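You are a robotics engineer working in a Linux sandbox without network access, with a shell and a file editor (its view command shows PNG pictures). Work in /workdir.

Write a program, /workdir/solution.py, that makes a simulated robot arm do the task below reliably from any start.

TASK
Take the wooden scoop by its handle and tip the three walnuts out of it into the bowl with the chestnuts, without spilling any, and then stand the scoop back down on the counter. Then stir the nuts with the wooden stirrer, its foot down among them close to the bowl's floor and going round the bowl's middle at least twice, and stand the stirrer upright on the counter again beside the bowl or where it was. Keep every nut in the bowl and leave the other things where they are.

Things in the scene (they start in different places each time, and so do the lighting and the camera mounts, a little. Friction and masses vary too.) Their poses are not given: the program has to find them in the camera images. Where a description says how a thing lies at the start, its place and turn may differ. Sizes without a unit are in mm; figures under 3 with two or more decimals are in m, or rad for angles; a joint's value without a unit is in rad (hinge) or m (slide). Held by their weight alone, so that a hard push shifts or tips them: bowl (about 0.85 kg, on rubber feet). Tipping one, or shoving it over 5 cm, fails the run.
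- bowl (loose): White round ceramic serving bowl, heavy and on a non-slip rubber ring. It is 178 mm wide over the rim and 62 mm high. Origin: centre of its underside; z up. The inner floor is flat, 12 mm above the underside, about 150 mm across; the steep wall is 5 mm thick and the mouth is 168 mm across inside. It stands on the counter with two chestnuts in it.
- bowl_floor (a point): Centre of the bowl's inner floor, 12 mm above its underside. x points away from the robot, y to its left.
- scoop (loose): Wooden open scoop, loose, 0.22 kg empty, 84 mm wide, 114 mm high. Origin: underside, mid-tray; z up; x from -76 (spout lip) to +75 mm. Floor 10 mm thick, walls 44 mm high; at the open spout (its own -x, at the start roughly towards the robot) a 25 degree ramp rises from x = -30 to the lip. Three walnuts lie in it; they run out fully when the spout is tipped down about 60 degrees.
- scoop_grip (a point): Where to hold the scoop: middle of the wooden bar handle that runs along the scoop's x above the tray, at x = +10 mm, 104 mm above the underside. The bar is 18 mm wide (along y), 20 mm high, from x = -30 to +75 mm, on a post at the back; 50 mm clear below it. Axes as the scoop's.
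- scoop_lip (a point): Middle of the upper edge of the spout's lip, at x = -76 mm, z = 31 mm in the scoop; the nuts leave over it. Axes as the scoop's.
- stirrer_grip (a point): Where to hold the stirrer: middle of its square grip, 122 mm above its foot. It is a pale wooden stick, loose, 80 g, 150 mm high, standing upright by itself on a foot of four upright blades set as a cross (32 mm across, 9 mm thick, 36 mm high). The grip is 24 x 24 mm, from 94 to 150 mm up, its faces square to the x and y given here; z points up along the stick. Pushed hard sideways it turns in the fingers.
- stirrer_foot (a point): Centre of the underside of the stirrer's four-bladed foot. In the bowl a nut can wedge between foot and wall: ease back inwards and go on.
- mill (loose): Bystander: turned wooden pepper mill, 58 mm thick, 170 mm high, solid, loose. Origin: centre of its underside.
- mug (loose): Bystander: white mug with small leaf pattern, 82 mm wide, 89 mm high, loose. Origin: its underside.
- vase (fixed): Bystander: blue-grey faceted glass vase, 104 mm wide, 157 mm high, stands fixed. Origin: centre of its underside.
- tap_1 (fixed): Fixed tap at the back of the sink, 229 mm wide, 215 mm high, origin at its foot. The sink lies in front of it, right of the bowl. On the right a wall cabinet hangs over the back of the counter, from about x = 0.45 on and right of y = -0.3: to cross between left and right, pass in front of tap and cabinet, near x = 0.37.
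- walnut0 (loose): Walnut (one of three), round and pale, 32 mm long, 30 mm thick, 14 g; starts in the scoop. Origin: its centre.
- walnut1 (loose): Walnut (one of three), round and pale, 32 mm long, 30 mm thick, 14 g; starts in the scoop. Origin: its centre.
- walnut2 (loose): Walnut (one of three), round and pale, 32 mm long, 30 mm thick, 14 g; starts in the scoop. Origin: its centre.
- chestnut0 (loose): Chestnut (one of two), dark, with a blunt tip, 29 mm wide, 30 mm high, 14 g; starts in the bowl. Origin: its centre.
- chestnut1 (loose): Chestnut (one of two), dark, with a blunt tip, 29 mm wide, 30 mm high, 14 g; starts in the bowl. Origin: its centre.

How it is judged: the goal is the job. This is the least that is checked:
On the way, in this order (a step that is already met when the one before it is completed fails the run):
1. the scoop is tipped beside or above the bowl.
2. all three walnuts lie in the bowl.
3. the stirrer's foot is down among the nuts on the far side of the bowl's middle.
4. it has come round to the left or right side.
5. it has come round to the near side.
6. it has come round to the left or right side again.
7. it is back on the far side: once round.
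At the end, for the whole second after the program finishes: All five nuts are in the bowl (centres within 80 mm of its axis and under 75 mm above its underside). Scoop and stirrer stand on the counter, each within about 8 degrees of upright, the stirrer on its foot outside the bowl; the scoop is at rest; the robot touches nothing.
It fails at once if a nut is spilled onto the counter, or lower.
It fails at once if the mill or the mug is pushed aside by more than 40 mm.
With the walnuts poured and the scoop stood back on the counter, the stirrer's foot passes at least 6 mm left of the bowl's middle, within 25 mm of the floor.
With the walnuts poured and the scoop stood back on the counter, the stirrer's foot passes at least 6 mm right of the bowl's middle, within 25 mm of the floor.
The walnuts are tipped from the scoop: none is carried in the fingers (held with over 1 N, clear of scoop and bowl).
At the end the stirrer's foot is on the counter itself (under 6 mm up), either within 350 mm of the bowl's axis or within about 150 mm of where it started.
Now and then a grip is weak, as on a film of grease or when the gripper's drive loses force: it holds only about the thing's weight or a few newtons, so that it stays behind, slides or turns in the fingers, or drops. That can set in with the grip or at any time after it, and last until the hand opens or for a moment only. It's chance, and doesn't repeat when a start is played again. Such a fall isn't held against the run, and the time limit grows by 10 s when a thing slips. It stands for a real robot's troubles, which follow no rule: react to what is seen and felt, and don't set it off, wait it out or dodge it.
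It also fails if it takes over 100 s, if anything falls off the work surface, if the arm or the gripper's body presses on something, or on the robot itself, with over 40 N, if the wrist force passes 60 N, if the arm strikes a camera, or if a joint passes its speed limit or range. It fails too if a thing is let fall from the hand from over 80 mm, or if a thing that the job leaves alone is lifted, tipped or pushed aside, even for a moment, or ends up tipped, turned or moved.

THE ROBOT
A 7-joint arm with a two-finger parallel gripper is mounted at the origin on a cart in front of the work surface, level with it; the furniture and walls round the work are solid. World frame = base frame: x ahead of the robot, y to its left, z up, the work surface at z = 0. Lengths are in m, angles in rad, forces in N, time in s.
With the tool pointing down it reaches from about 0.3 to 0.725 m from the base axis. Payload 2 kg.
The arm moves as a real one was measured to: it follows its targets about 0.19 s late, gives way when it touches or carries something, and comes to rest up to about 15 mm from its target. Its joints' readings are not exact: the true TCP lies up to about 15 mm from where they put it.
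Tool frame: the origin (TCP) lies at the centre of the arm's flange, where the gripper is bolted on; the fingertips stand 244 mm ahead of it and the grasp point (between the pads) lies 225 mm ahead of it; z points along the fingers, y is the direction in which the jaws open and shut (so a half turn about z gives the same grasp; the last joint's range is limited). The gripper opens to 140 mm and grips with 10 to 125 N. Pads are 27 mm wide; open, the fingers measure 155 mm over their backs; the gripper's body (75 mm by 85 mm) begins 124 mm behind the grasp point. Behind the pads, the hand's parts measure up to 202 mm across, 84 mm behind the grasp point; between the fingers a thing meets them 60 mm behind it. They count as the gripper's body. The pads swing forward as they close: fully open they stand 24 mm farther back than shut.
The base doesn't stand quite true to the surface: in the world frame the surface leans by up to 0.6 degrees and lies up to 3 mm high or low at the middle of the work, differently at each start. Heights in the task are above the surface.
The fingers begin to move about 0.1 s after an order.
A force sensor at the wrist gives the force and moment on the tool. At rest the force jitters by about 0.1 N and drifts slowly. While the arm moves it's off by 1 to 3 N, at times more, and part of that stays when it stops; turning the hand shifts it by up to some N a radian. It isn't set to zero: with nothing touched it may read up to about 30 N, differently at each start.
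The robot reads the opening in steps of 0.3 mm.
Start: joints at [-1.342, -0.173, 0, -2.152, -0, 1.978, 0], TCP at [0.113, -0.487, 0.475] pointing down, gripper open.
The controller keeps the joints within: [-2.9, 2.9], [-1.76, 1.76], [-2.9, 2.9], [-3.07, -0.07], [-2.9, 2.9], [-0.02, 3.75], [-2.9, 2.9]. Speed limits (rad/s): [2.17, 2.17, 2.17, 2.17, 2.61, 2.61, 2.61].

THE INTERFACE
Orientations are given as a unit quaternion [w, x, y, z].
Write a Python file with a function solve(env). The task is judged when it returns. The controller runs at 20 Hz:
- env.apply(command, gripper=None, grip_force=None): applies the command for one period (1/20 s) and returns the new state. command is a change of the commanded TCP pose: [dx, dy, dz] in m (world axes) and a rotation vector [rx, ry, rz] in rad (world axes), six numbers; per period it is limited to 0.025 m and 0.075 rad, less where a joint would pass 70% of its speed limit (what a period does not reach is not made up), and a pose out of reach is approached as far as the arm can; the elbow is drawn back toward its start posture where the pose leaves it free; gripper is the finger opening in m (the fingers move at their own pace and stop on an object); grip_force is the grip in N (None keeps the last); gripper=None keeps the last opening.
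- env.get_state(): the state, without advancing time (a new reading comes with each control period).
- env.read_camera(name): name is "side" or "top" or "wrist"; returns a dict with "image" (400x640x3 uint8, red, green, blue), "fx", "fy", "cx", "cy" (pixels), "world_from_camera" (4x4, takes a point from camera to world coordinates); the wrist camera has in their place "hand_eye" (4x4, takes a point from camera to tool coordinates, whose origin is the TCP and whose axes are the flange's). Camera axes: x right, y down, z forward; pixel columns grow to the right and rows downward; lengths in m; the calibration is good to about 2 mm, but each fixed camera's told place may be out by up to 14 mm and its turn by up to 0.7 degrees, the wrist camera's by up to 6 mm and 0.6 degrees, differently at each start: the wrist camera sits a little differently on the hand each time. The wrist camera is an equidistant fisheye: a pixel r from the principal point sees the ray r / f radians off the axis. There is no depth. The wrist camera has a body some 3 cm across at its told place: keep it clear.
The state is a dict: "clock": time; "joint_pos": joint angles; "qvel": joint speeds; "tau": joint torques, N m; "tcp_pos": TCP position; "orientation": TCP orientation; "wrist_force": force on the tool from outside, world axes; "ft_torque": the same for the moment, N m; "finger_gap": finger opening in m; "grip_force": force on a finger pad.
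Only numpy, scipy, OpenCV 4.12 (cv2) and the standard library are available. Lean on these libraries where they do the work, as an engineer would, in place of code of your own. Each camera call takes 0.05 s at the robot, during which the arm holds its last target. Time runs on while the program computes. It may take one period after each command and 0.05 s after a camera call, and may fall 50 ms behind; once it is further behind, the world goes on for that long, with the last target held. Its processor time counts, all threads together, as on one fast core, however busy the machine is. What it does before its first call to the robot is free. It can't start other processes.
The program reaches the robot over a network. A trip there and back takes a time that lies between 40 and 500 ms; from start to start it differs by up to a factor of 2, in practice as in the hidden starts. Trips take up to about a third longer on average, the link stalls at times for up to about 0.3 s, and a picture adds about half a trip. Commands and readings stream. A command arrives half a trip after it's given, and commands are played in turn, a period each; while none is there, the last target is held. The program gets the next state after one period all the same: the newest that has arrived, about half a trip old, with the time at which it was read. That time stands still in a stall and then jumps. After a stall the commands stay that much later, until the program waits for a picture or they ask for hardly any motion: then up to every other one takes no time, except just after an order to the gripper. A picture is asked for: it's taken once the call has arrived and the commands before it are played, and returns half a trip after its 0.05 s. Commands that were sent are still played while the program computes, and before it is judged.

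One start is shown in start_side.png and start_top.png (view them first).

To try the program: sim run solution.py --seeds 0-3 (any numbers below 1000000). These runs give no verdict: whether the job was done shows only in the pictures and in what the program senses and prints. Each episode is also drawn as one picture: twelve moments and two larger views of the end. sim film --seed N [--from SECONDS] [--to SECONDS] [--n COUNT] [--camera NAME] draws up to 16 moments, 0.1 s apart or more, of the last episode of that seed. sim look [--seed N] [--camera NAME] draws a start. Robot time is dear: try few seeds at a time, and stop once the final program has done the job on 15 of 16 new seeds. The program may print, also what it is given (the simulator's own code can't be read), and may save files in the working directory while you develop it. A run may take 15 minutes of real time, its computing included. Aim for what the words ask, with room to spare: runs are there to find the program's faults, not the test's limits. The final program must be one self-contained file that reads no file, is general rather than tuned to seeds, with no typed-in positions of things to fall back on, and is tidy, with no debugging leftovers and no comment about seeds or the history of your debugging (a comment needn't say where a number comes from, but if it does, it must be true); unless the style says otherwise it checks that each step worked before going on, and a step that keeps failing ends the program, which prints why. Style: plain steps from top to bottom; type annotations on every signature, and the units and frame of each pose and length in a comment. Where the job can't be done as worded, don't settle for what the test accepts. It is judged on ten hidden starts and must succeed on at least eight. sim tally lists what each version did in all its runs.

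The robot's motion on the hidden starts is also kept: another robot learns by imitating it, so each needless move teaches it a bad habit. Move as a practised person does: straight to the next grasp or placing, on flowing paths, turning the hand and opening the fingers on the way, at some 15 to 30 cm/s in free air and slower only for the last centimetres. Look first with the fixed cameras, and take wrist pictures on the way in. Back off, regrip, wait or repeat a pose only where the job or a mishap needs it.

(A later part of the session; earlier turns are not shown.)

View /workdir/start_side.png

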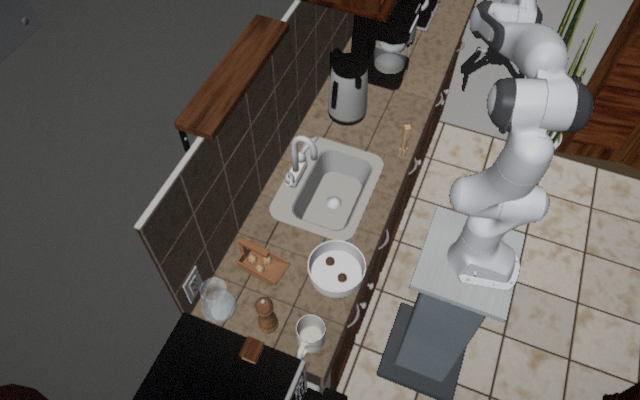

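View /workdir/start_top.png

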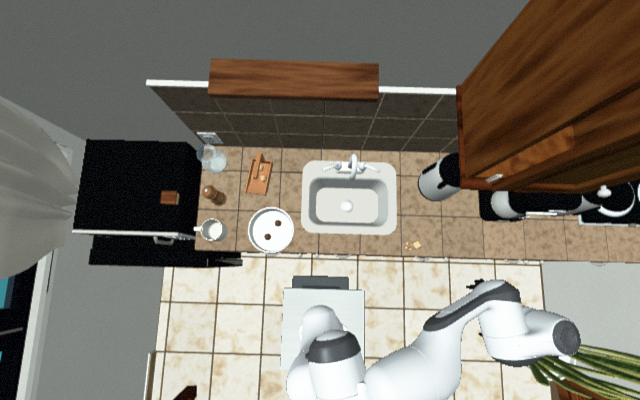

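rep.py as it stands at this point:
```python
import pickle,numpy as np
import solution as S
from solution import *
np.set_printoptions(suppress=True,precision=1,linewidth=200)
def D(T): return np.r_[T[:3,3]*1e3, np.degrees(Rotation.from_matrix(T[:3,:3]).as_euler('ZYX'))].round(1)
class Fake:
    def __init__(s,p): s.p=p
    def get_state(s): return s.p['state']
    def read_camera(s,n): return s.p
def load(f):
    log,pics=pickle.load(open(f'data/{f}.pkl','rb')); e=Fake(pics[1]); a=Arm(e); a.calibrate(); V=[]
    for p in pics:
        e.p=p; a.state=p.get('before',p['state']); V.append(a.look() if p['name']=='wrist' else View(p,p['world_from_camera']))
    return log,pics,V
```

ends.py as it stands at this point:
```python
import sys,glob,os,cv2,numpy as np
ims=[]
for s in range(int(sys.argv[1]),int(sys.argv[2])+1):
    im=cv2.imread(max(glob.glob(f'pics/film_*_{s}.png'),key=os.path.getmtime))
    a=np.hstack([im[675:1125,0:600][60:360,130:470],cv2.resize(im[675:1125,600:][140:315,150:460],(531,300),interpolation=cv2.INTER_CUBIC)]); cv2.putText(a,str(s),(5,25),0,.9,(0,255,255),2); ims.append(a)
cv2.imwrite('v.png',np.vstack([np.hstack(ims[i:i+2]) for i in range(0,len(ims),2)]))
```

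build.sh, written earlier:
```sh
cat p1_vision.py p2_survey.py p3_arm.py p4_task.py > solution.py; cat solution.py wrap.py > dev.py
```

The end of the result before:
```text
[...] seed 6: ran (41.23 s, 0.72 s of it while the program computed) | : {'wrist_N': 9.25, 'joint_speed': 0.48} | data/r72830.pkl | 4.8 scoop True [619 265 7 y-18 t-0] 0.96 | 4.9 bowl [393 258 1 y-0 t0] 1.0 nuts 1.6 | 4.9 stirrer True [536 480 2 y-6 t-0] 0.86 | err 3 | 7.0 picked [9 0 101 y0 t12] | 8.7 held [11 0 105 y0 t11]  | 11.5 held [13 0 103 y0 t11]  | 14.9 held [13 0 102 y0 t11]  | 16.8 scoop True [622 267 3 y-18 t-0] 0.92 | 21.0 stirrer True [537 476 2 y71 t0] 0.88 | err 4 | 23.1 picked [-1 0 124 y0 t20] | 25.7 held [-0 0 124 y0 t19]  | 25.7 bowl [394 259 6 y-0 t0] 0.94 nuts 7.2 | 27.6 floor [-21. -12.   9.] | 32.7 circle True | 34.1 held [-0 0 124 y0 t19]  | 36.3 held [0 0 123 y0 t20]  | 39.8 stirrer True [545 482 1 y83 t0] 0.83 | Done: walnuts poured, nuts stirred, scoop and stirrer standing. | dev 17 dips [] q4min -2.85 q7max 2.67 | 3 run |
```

```bash
cd /workdir && export OMP_NUM_THREADS=1 && python3 - <<'E'
from rep import *
ims=[]
for f in ('r58427','r72830'):
    log,pics,V=load(f)
    ks=[i for i in range(1,len(log)) if log[i][1]==0 and log[i-1][1]!=0]; k=ks[-1]
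    F=np.array([s['wrist_force'] for _,_,s in log[k-40:k+40]]); print(f,(F-F[0])[::5].round(1).tolist())
    F=np.array([s['wrist_force'] for _,_,s in log[-70:]]); print(f,(F-F[0])[::5].round(1).tolist())
    for j in (len(V)-2,len(V)-1):
        ims.append(np.clip(255*(cv2.GaussianBlur(pics[j]['image'],(0,0),.7)[...,::-1]/255.)**0.6,0,255).astype('u1'))
cv2.imwrite('v.png',np.vstack([np.hstack(ims[i:i+2]) for i in range(0,4,2)]))
E
```

View /workdir/v.png

```text
r58427 [[0.0, 0.0, 0.0], [2.6, -1.1, -0.9], [2.6, -1.4, -0.0], [2.8, -2.1, -0.4], [2.2, -2.0, -0.5], [2.5, -1.3, 0.0], [2.7, -0.8, 0.4], [3.7, -1.4, -0.3], [2.7, -0.8, 0.4], [3.1, -0.9, 0.4], [2.4, -1.2, -0.5], [2.4, -1.3, -0.2], [2.4, -1.0, -0.3], [3.2, -1.0, -2.2], [2.8, -2.3, -2.7], [3.3, -1.1, 0.8]]
r58427 [[0.0, 0.0, 0.0], [0.1, -0.4, -1.3], [-0.3, 0.1, -1.3], [-0.2, -0.2, -1.6], [0.0, 0.2, -2.4], [0.1, -0.7, -1.4], [-0.0, -0.8, -2.4], [0.2, -0.5, -2.2], [-1.6, -1.3, 4.3], [-0.7, -0.5, -0.8], [-0.7, -0.7, -1.1], [-0.0, -1.0, -1.7], [1.5, -1.3, -0.2], [-0.4, -0.3, 0.6]]
r72830 [[0.0, 0.0, 0.0], [0.6, -1.1, -0.4], [1.0, -1.0, -0.7], [0.8, -1.5, -0.3], [1.1, -0.5, 0.8], [0.6, -0.6, -0.7], [-0.4, -1.0, -0.4], [0.4, -0.3, -0.5], [0.9, -0.4, -0.4], [0.4, -0.9, -0.1], [0.5, -1.0, 0.6], [0.3, -0.7, -1.3], [0.7, -1.5, -3.2], [2.6, 0.8, -0.1], [1.2, -0.1, -1.8], [0.0, -0.5, -0.2]]
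r72830 [[0.0, 0.0, 0.0], [-1.3, -1.6, -0.2], [-1.7, -2.0, -0.0], [-1.5, -1.9, 0.5], [-2.5, -1.1, 1.1], [-1.3, -1.5, 0.9], [-1.3, -2.7, 0.0], [-2.0, -2.0, 4.2], [-2.5, -2.4, 8.2], [-1.1, -1.6, 1.4], [-1.5, -2.0, 1.7], [-1.4, -1.5, 1.3], [-0.5, -0.6, -0.5], [-1.5, -1.3, 2.8]]
```

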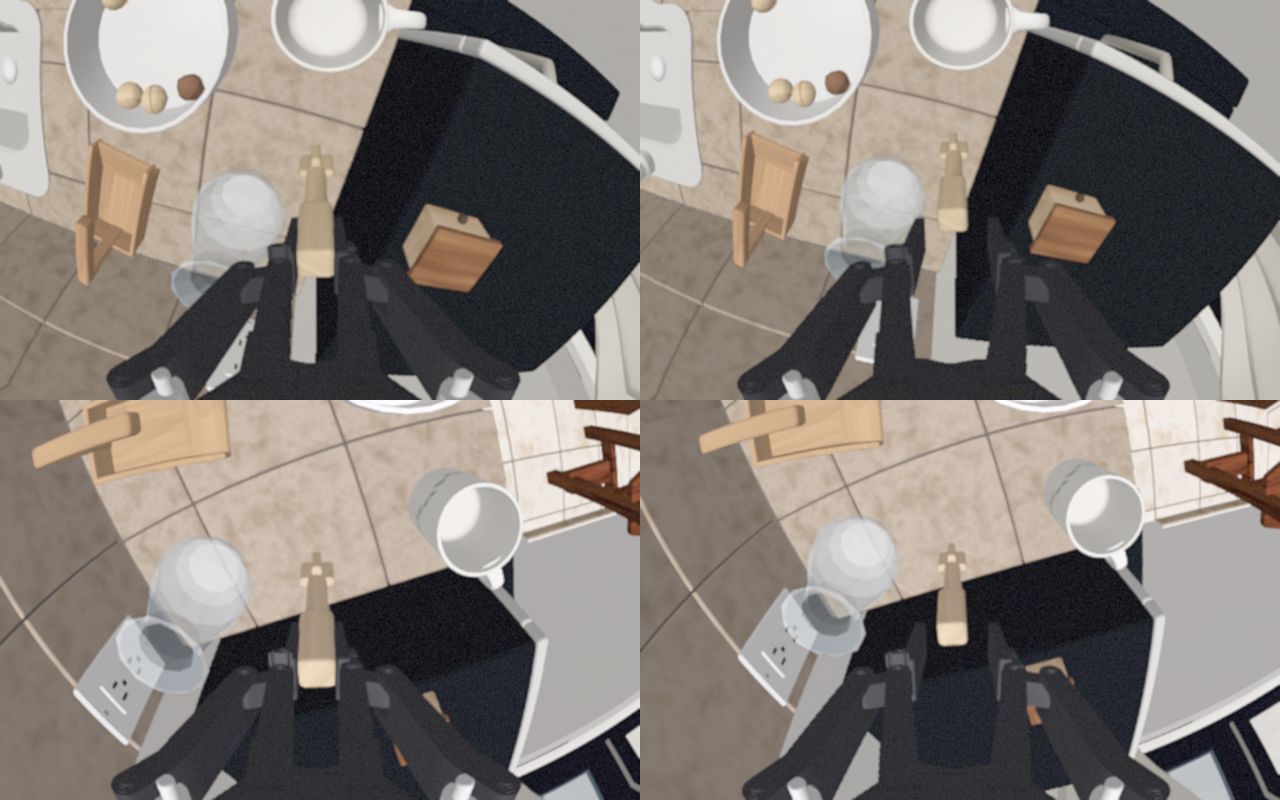

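```bash
cd /workdir && sh build.sh && sim run solution.py --seeds 108-115 | grep -v drawn; python3 ends.py 108 115
```

View /workdir/v.png

```text
seed 108: ran (44.5 s, 0.53 s of it while the program computed)
  peaks (forces smoothed over 0.04 s; joint_speed as a share of its limit): {'wrist_N': 7.36, 'joint_speed': 0.47}
  printed:
    Done: walnuts poured, nuts stirred, scoop and stirrer standing.
seed 109: ran (47.52 s, 0.62 s of it while the program computed)
  peaks (forces smoothed over 0.04 s; joint_speed as a share of its limit): {'wrist_N': 10.46, 'joint_speed': 0.55}
  printed:
    Stirrer: taking a new grip
    Stirrer: taking a new grip
    Done: walnuts poured, nuts stirred, scoop and stirrer standing.
seed 110: ran (42.01 s, 0.66 s of it while the program computed)
  peaks (forces smoothed over 0.04 s; joint_speed as a share of its limit): {'wrist_N': 18.83, 'joint_speed': 0.43}
  printed:
    Done: walnuts poured, nuts stirred, scoop and stirrer standing.
seed 111: ran (40.04 s, 0.52 s of it while the program computed)
  peaks (forces smoothed over 0.04 s; joint_speed as a share of its limit): {'wrist_N': 10.74, 'joint_speed': 0.49}
  printed:
    Done: walnuts poured, nuts stirred, scoop and stirrer standing.
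seed 112: ran (39.5 s, 0.41 s of it while the program computed)
  peaks (forces smoothed over 0.04 s; joint_speed as a share of its limit): {'wrist_N': 9.34, 'joint_speed': 0.53}
  printed:
    Done: walnuts poured, nuts stirred, scoop and stirrer standing.
seed 113: ran (43.59 s, 0.45 s of it while the program computed)
  peaks (forces smoothed over 0.04 s; joint_speed as a share of its limit): {'wrist_N': 12.74, 'joint_speed': 0.42}
  printed:
    Done: walnuts poured, nuts stirred, scoop and stirrer standing.
seed 114: ran (43.87 s, 0.44 s of it while the program computed)
  peaks (forces smoothed over 0.04 s; joint_speed as a share of its limit): {'wrist_N': 10.78, 'joint_speed': 0.45}
  printed:
    Done: walnuts poured, nuts stirred, scoop and stirrer standing.
seed 115: ran (37.53 s, 0.52 s of it while the program computed)
  peaks (forces smoothed over 0.04 s; joint_speed as a share of its limit): {'wrist_N': 9.52, 'joint_speed': 0.54}
  printed:
    Done: walnuts poured, nuts stirred, scoop and stirrer standing.
8 run
```

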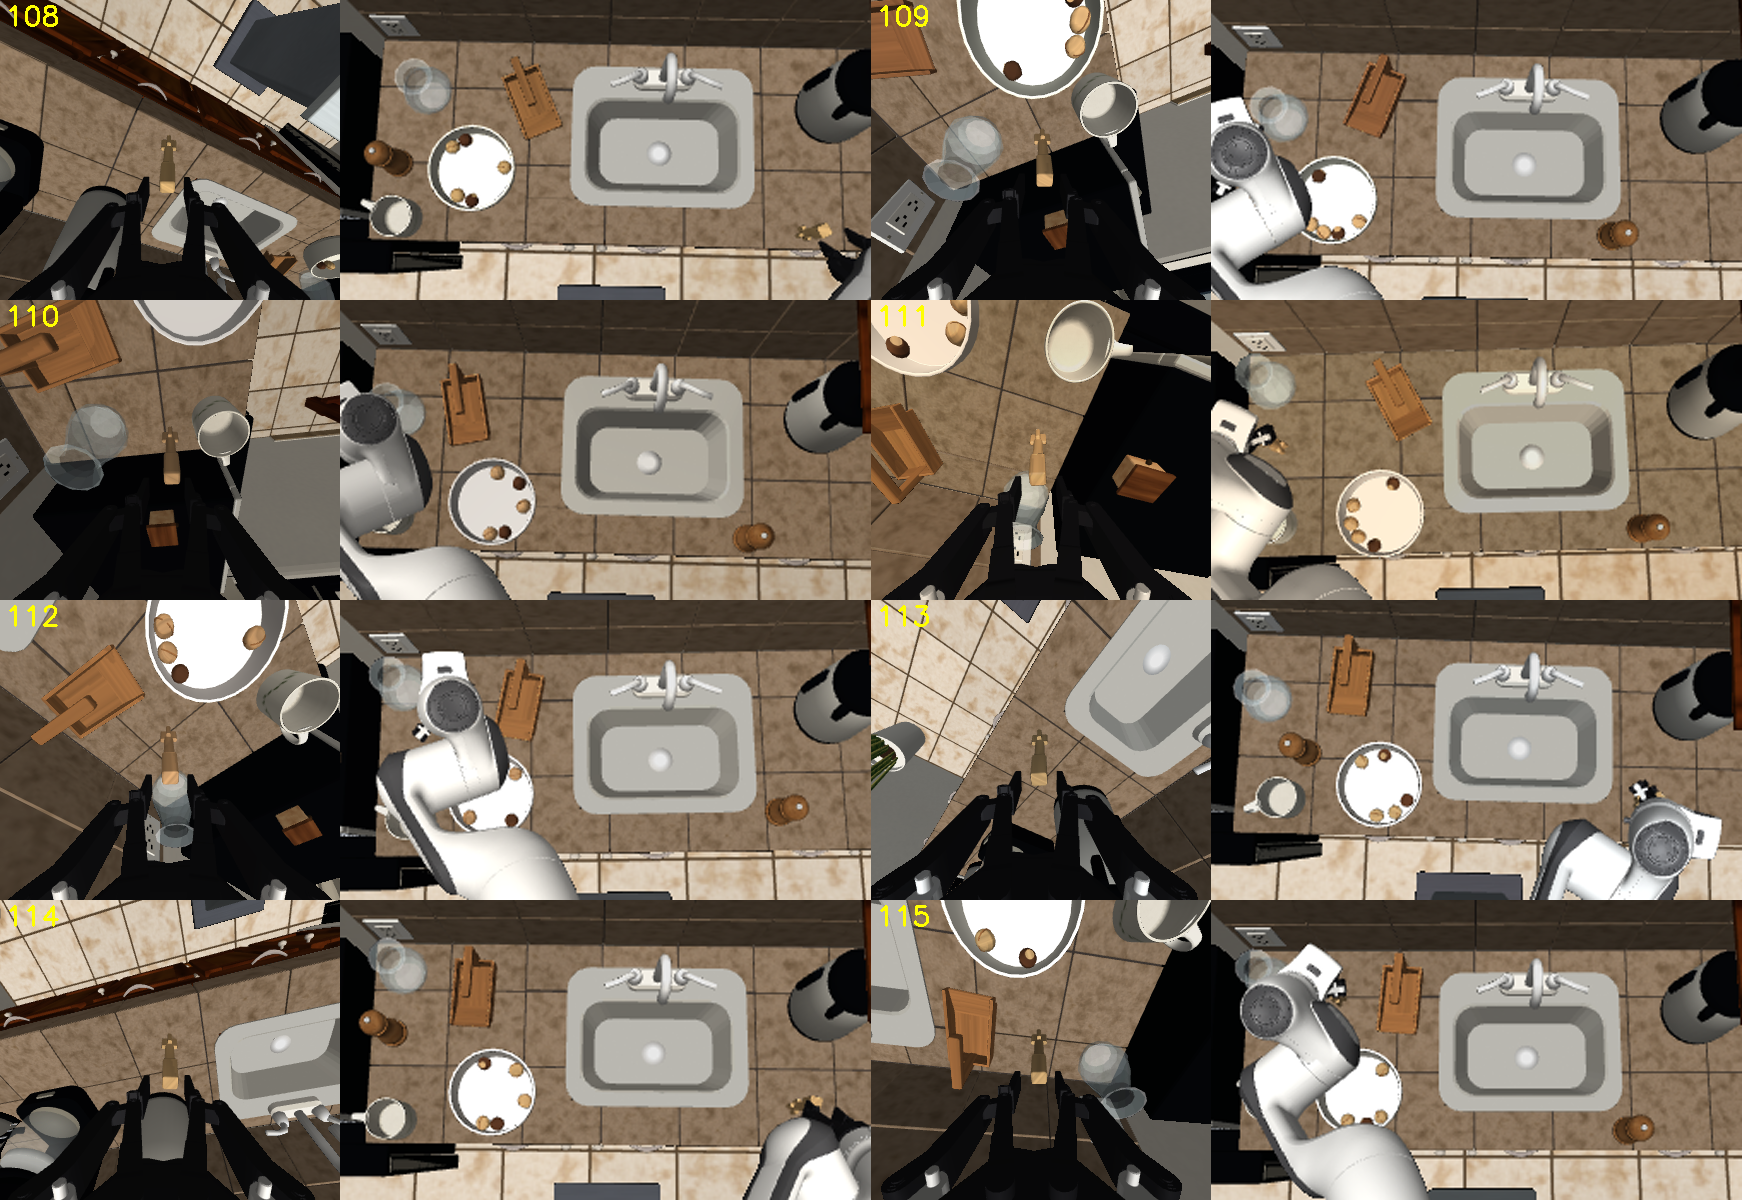

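```bash
cd /workdir && cat ends.py; sim film --seed 109 --from 20 --to 46 --n 16 --camera wrist; sim film --seed 110 --from 19 --to 42 --n 16 --camera wrist
```

```text
import sys,glob,os,cv2,numpy as np
ims=[]
for s in range(int(sys.argv[1]),int(sys.argv[2])+1):
    im=cv2.imread(max(glob.glob(f'pics/film_*_{s}.png'),key=os.path.getmtime))
    a=np.hstack([im[675:1125,0:600][60:360,130:470],cv2.resize(im[675:1125,600:][140:315,150:460],(531,300),interpolation=cv2.INTER_CUBIC)]); cv2.putText(a,str(s),(5,25),0,.9,(0,255,255),2); ims.append(a)
cv2.imwrite('v.png',np.vstack([np.hstack(ims[i:i+2]) for i in range(0,len(ims),2)]))
picture: /workdir/pics/part_4_109.png
picture: /workdir/pics/part_5_110.png
```

View /workdir/pics/part_4_109.png

View /workdir/pics/part_5_110.png

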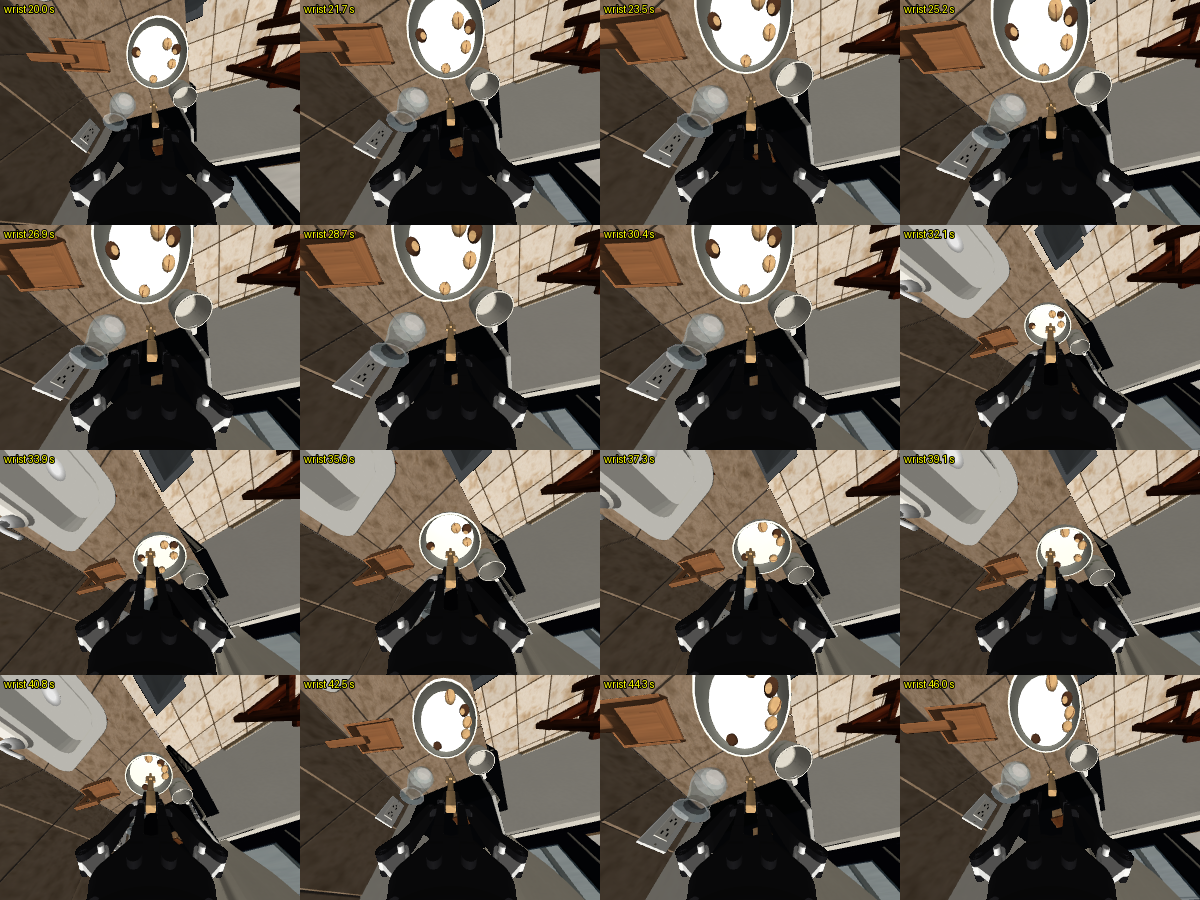

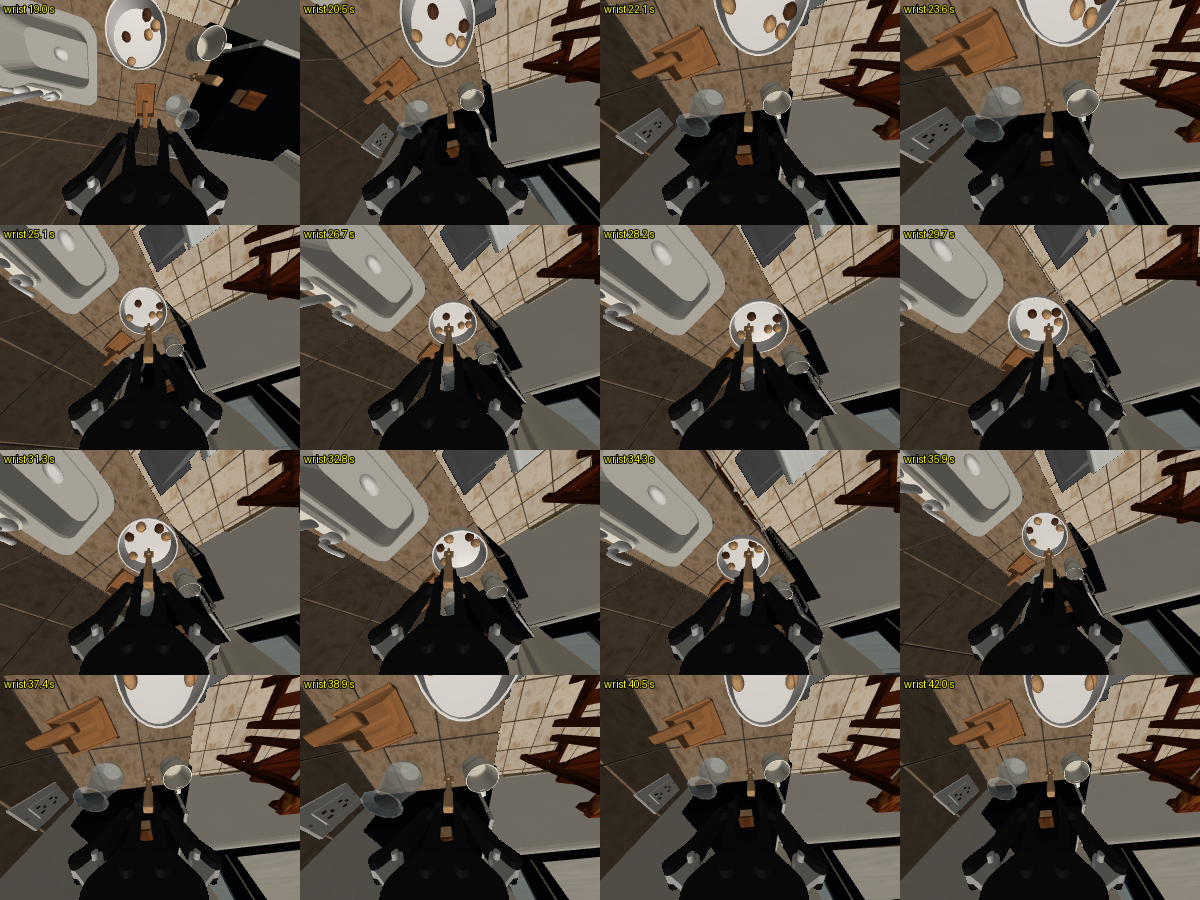

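```bash
cd /workdir && sim run solution.py --seeds 116-123 | grep -v drawn; python3 ends.py 116 123; sim tally | tail -3
```

View /workdir/v.png

```text
seed 116: ran (44.69 s, 0.59 s of it while the program computed)
  peaks (forces smoothed over 0.04 s; joint_speed as a share of its limit): {'wrist_N': 14.09, 'joint_speed': 0.54}
  printed:
    Done: walnuts poured, nuts stirred, scoop and stirrer standing.
seed 117: ran (41.31 s, 0.53 s of it while the program computed)
  peaks (forces smoothed over 0.04 s; joint_speed as a share of its limit): {'wrist_N': 11.12, 'joint_speed': 0.49}
  printed:
    Done: walnuts poured, nuts stirred, scoop and stirrer standing.
seed 118: ran (49.01 s, 0.65 s of it while the program computed)
  peaks (forces smoothed over 0.04 s; joint_speed as a share of its limit): {'wrist_N': 12.16, 'joint_speed': 0.5}
  printed:
    Stirrer: taking a new grip
    Done: walnuts poured, nuts stirred, scoop and stirrer standing.
seed 119: ran (40.63 s, 0.61 s of it while the program computed)
  peaks (forces smoothed over 0.04 s; joint_speed as a share of its limit): {'wrist_N': 11.0, 'joint_speed': 0.55}
  printed:
    Done: walnuts poured, nuts stirred, scoop and stirrer standing.
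seed 120: ran (41.89 s, 0.52 s of it while the program computed)
  peaks (forces smoothed over 0.04 s; joint_speed as a share of its limit): {'wrist_N': 14.45, 'joint_speed': 0.4}
  printed:
    Done: walnuts poured, nuts stirred, scoop and stirrer standing.
seed 121: ran (41.38 s, 0.48 s of it while the program computed)
  peaks (forces smoothed over 0.04 s; joint_speed as a share of its limit): {'wrist_N': 9.06, 'joint_speed': 0.41}
  printed:
    Done: walnuts poured, nuts stirred, scoop and stirrer standing.
seed 122: ran (44.01 s, 0.57 s of it while the program computed)
  peaks (forces smoothed over 0.04 s; joint_speed as a share of its limit): {'wrist_N': 11.79, 'joint_speed': 0.43}
  printed:
    Done: walnuts poured, nuts stirred, scoop and stirrer standing.
seed 123: ran (42.06 s, 0.53 s of it while the program computed)
  peaks (forces smoothed over 0.04 s; joint_speed as a share of its limit): {'wrist_N': 9.35, 'joint_speed': 0.4}
  printed:
    Done: walnuts poured, nuts stirred, scoop and stirrer standing.
8 run
version 13, dev.py: 1 runs, on seeds 100; peak wrist force 8 N, highest fall 45 mm, largest shift of a thing to be left alone 0 mm
version 14, dev.py: 3 runs, on seeds 6,55,72; peak wrist force 11 N, highest fall 51 mm, largest shift of a thing to be left alone 1 mm
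version 15, solution.py as it stands: 16 runs, on seeds 108-123; peak wrist force 19 N, highest fall 54 mm, largest shift of a thing to be left alone 1 mm
```

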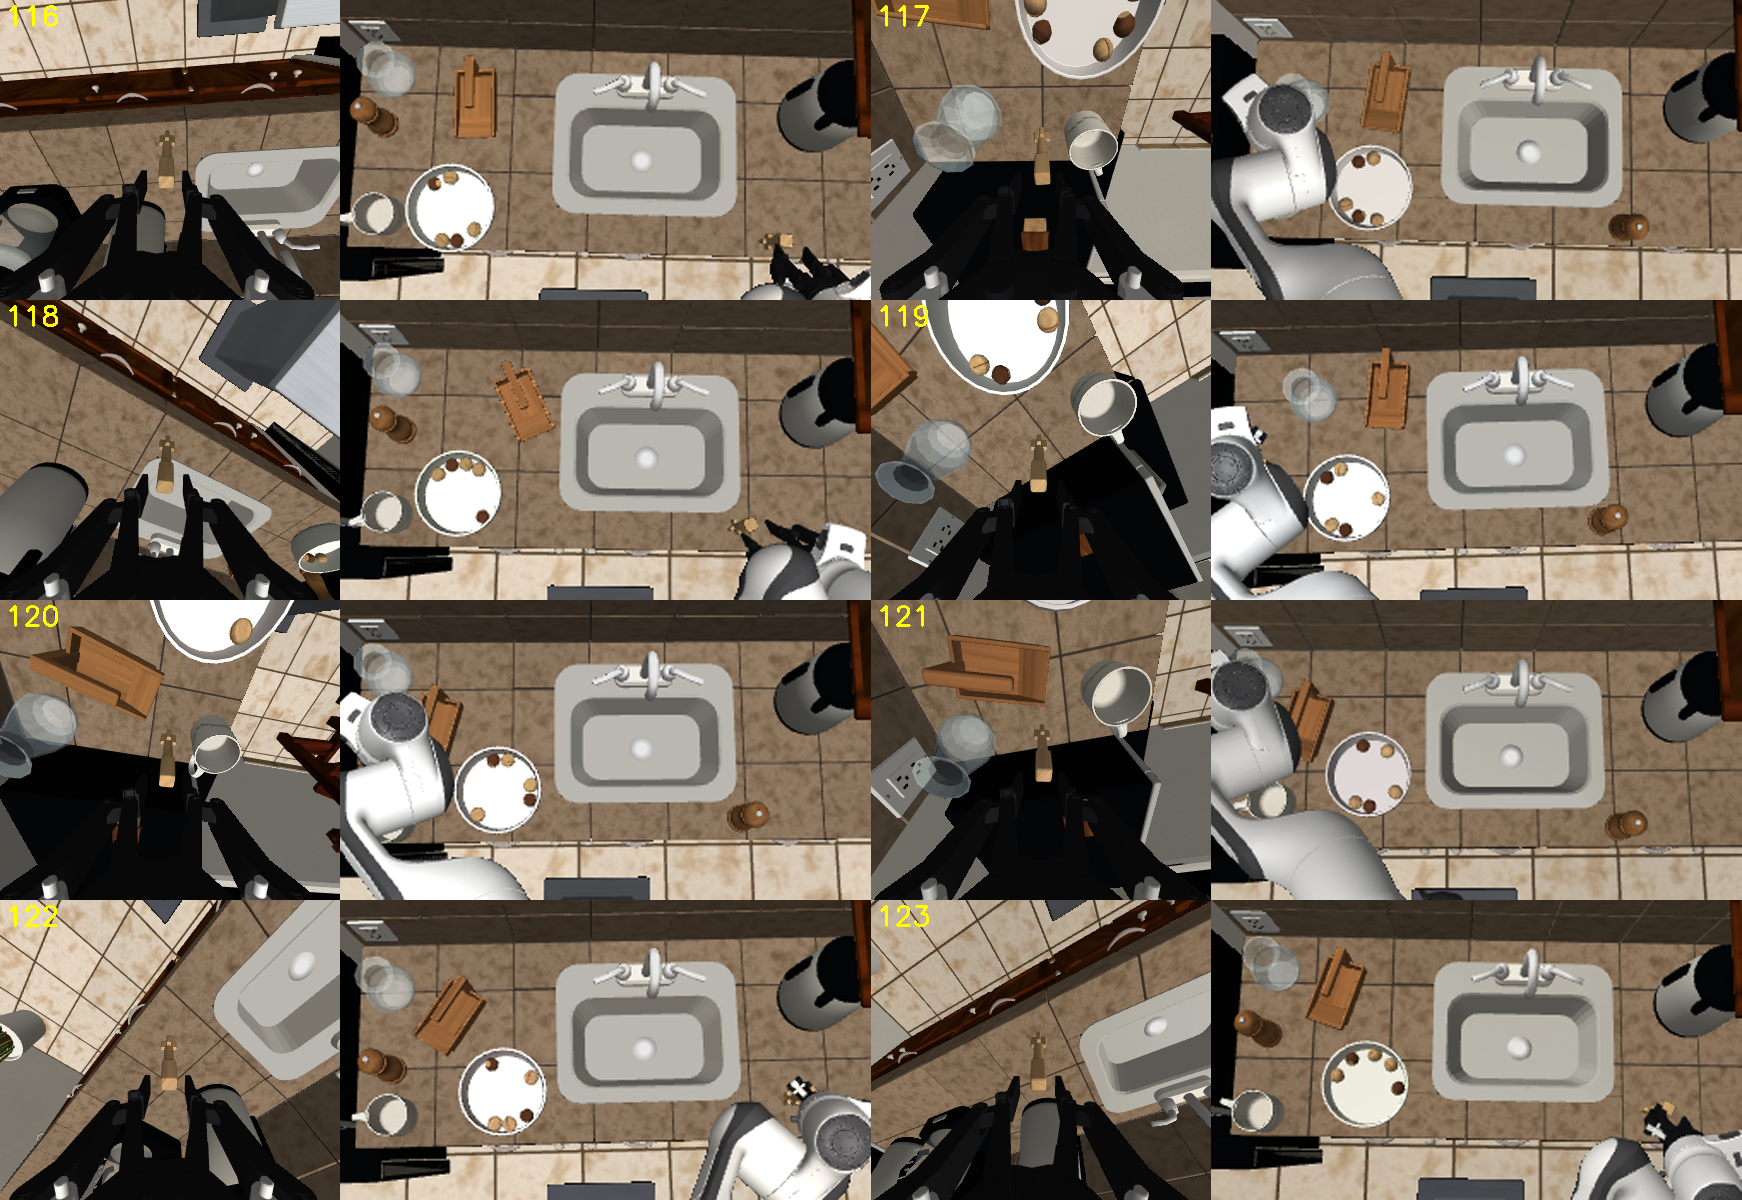

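```bash
cd /workdir && a=$(sim film --seed 112 --from 32 --to 35 --n 4 --camera wrist | sed 's/picture: //'); b=$(sim film --seed 115 --from 30 --to 33 --n 4 --camera wrist| sed 's/picture: //'); python3 - $a $b <<'E'
import sys,cv2,numpy as np,ast
ims=[cv2.imread(f) for f in sys.argv[1:]]; cv2.imwrite('v.png',np.vstack(ims))
src=open('solution.py').read(); t=ast.parse(src)
for n in ast.walk(t):
    if isinstance(n,ast.FunctionDef):
        if n.returns is None or any(a.annotation is None and a.arg!='self' for a in n.args.args+n.args.kwonlyargs+([n.args.vararg] if n.args.vararg else [])): print('unannotated',n.name)
names=[n.name for n in ast.walk(t) if isinstance(n,(ast.FunctionDef,ast.ClassDef))]
import re
print([n for n in names if len(re.findall(r'\b'+n+r'\b',src))<2], len(src.splitlines()), max(map(len,src.splitlines())))
E
grep -n -i -E 'seed|debug|open\(|pickle|todo' solution.py; grep -n '^import\|^from' solution.py; sed -n '/^def grasp_pose/,/^def go_above/p' solution.py; sim tally | tail -1
```

View /workdir/v.png

```text
['solve'] 1019 114
8:from collections import deque
9:from dataclasses import dataclass
10:from itertools import product
11:from typing import Any, Callable
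13:import cv2
14:import numpy as np
15:from numpy.linalg import inv
16:from scipy.optimize import least_squares
17:from scipy.spatial.transform import Rotation
def grasp_pose(scene: Scene, thing: Thing, leeway: float) -> Array:
    """The hand pose (world) that takes a thing by its grip, however it stands or lies."""
    if thing is scene.scoop:
        return thing.pose @ thing.grip
    if thing.upright:
        # Of its four faces, come from the one that leans the wrist away from the wall and the cabinet and,
        # on the far left, keeps the knuckles off the microwave. The face chosen before is kept within
        # a leeway (rad), unless that heads the hand too far right.
        liked = np.interp(thing.pose[1, 3], (-0.1, 0.40, 0.45), (-0.2, 0.5, 1.0))  # y (m) to heading (rad)
        off = wrapped(liked - yaw_of(thing.pose))
        if abs(off) > np.pi / 4 + leeway or yaw_of(thing.pose) < -1.0:
            thing.pose = thing.pose @ pose(yaw=round(off / (np.pi / 2)) * np.pi / 2)
        return thing.pose @ thing.grip
    # Fallen over: come from above, and keep the fingertips off the rim, bowl floor or counter below.
    hand = thing.pose @ pose(thing.grip[:3, 3], tip=np.clip(lean_of(thing.pose), 0.35, 1.2))
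    off_centre = apart(hand, scene.bowl)
    below = scene.bowl[2, 3] + (FLOOR if off_centre < 0.062 else RIM if off_centre < 0.108 else 0.0)
    yaw = azimuth(hand) + np.clip(wrapped(yaw_of(hand) - azimuth(hand)), -2.7, 2.7)  # the last joint's range
    return pose((*hand[:2, 3], max(hand[2, 3], below + 0.024)), yaw, tip_of(hand))


def go_above(arm: Arm, goal: Array) -> None:
version 15, solution.py as it stands: 16 runs, on seeds 108-123; peak wrist force 19 N, highest fall 54 mm, largest shift of a thing to be left alone 1 mm
```

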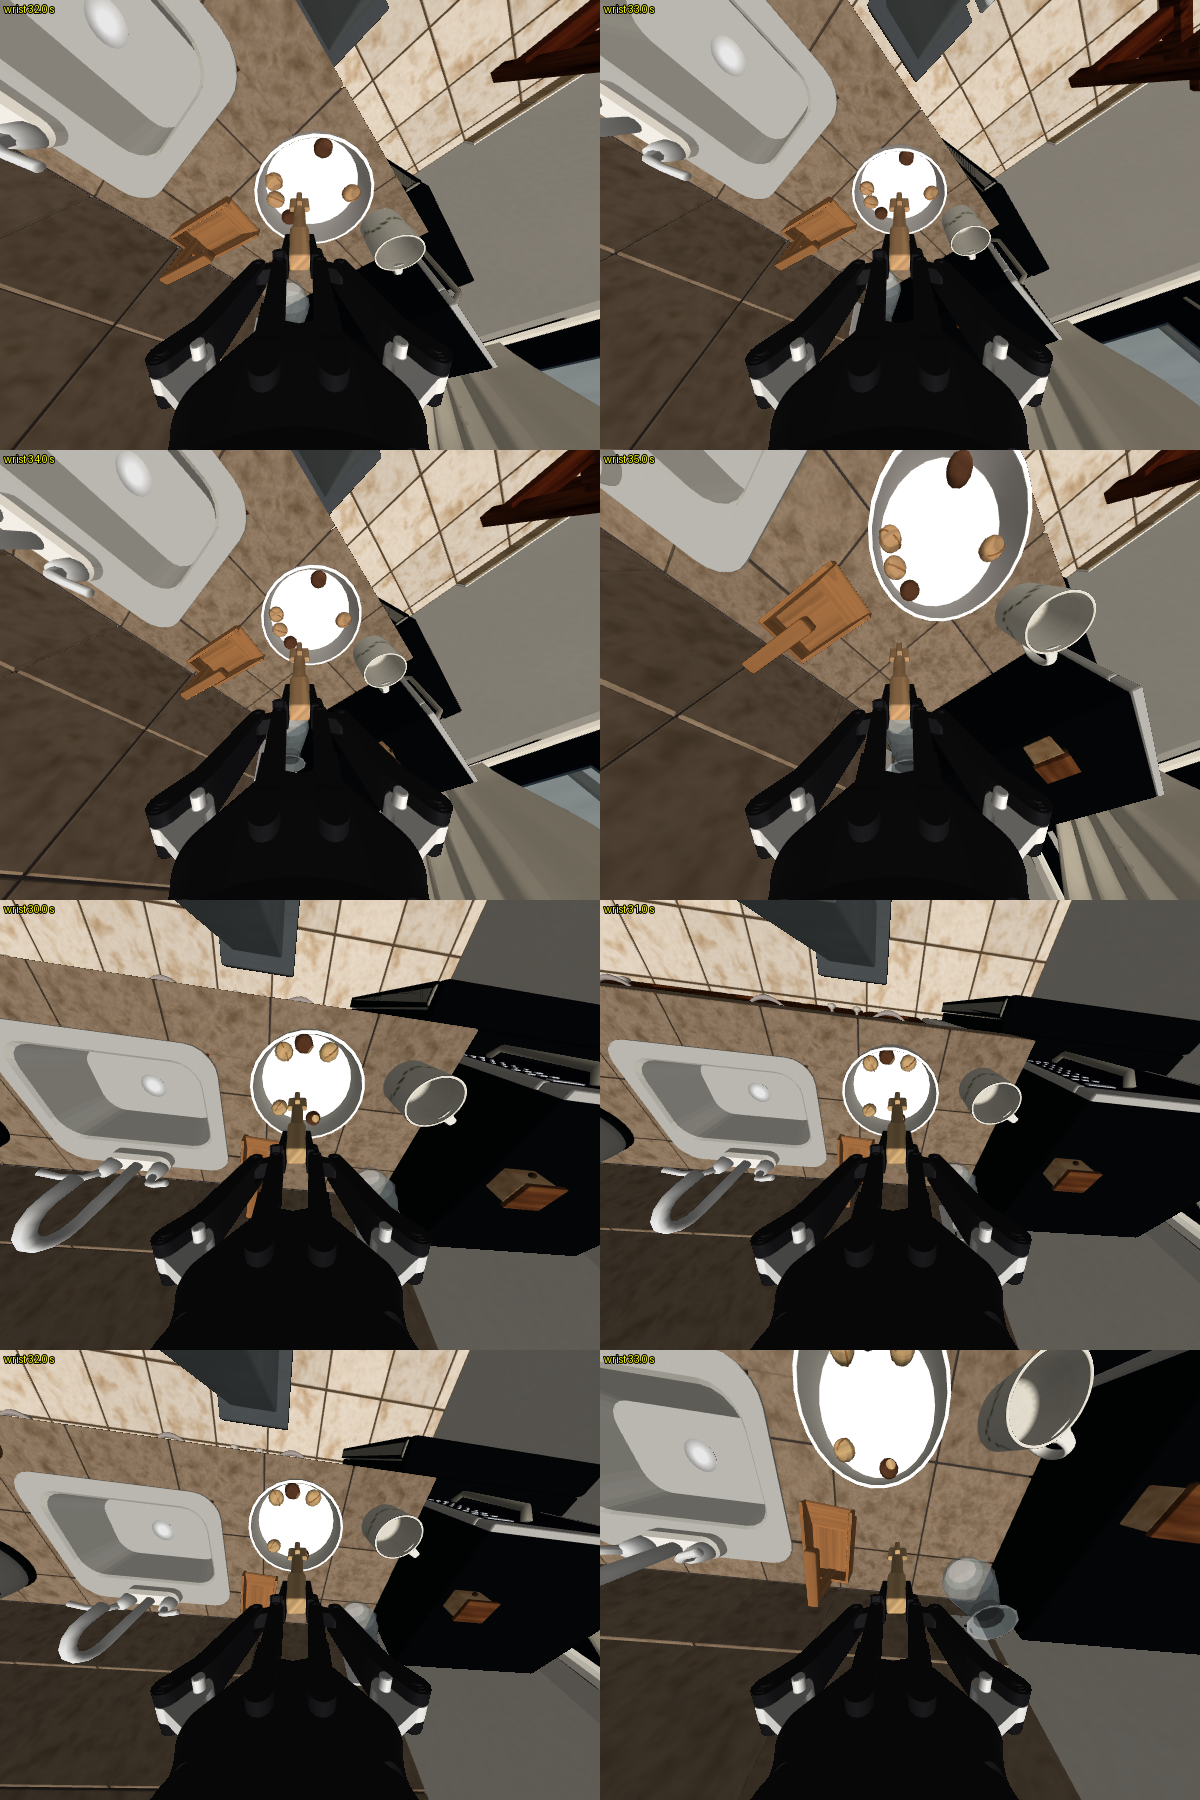

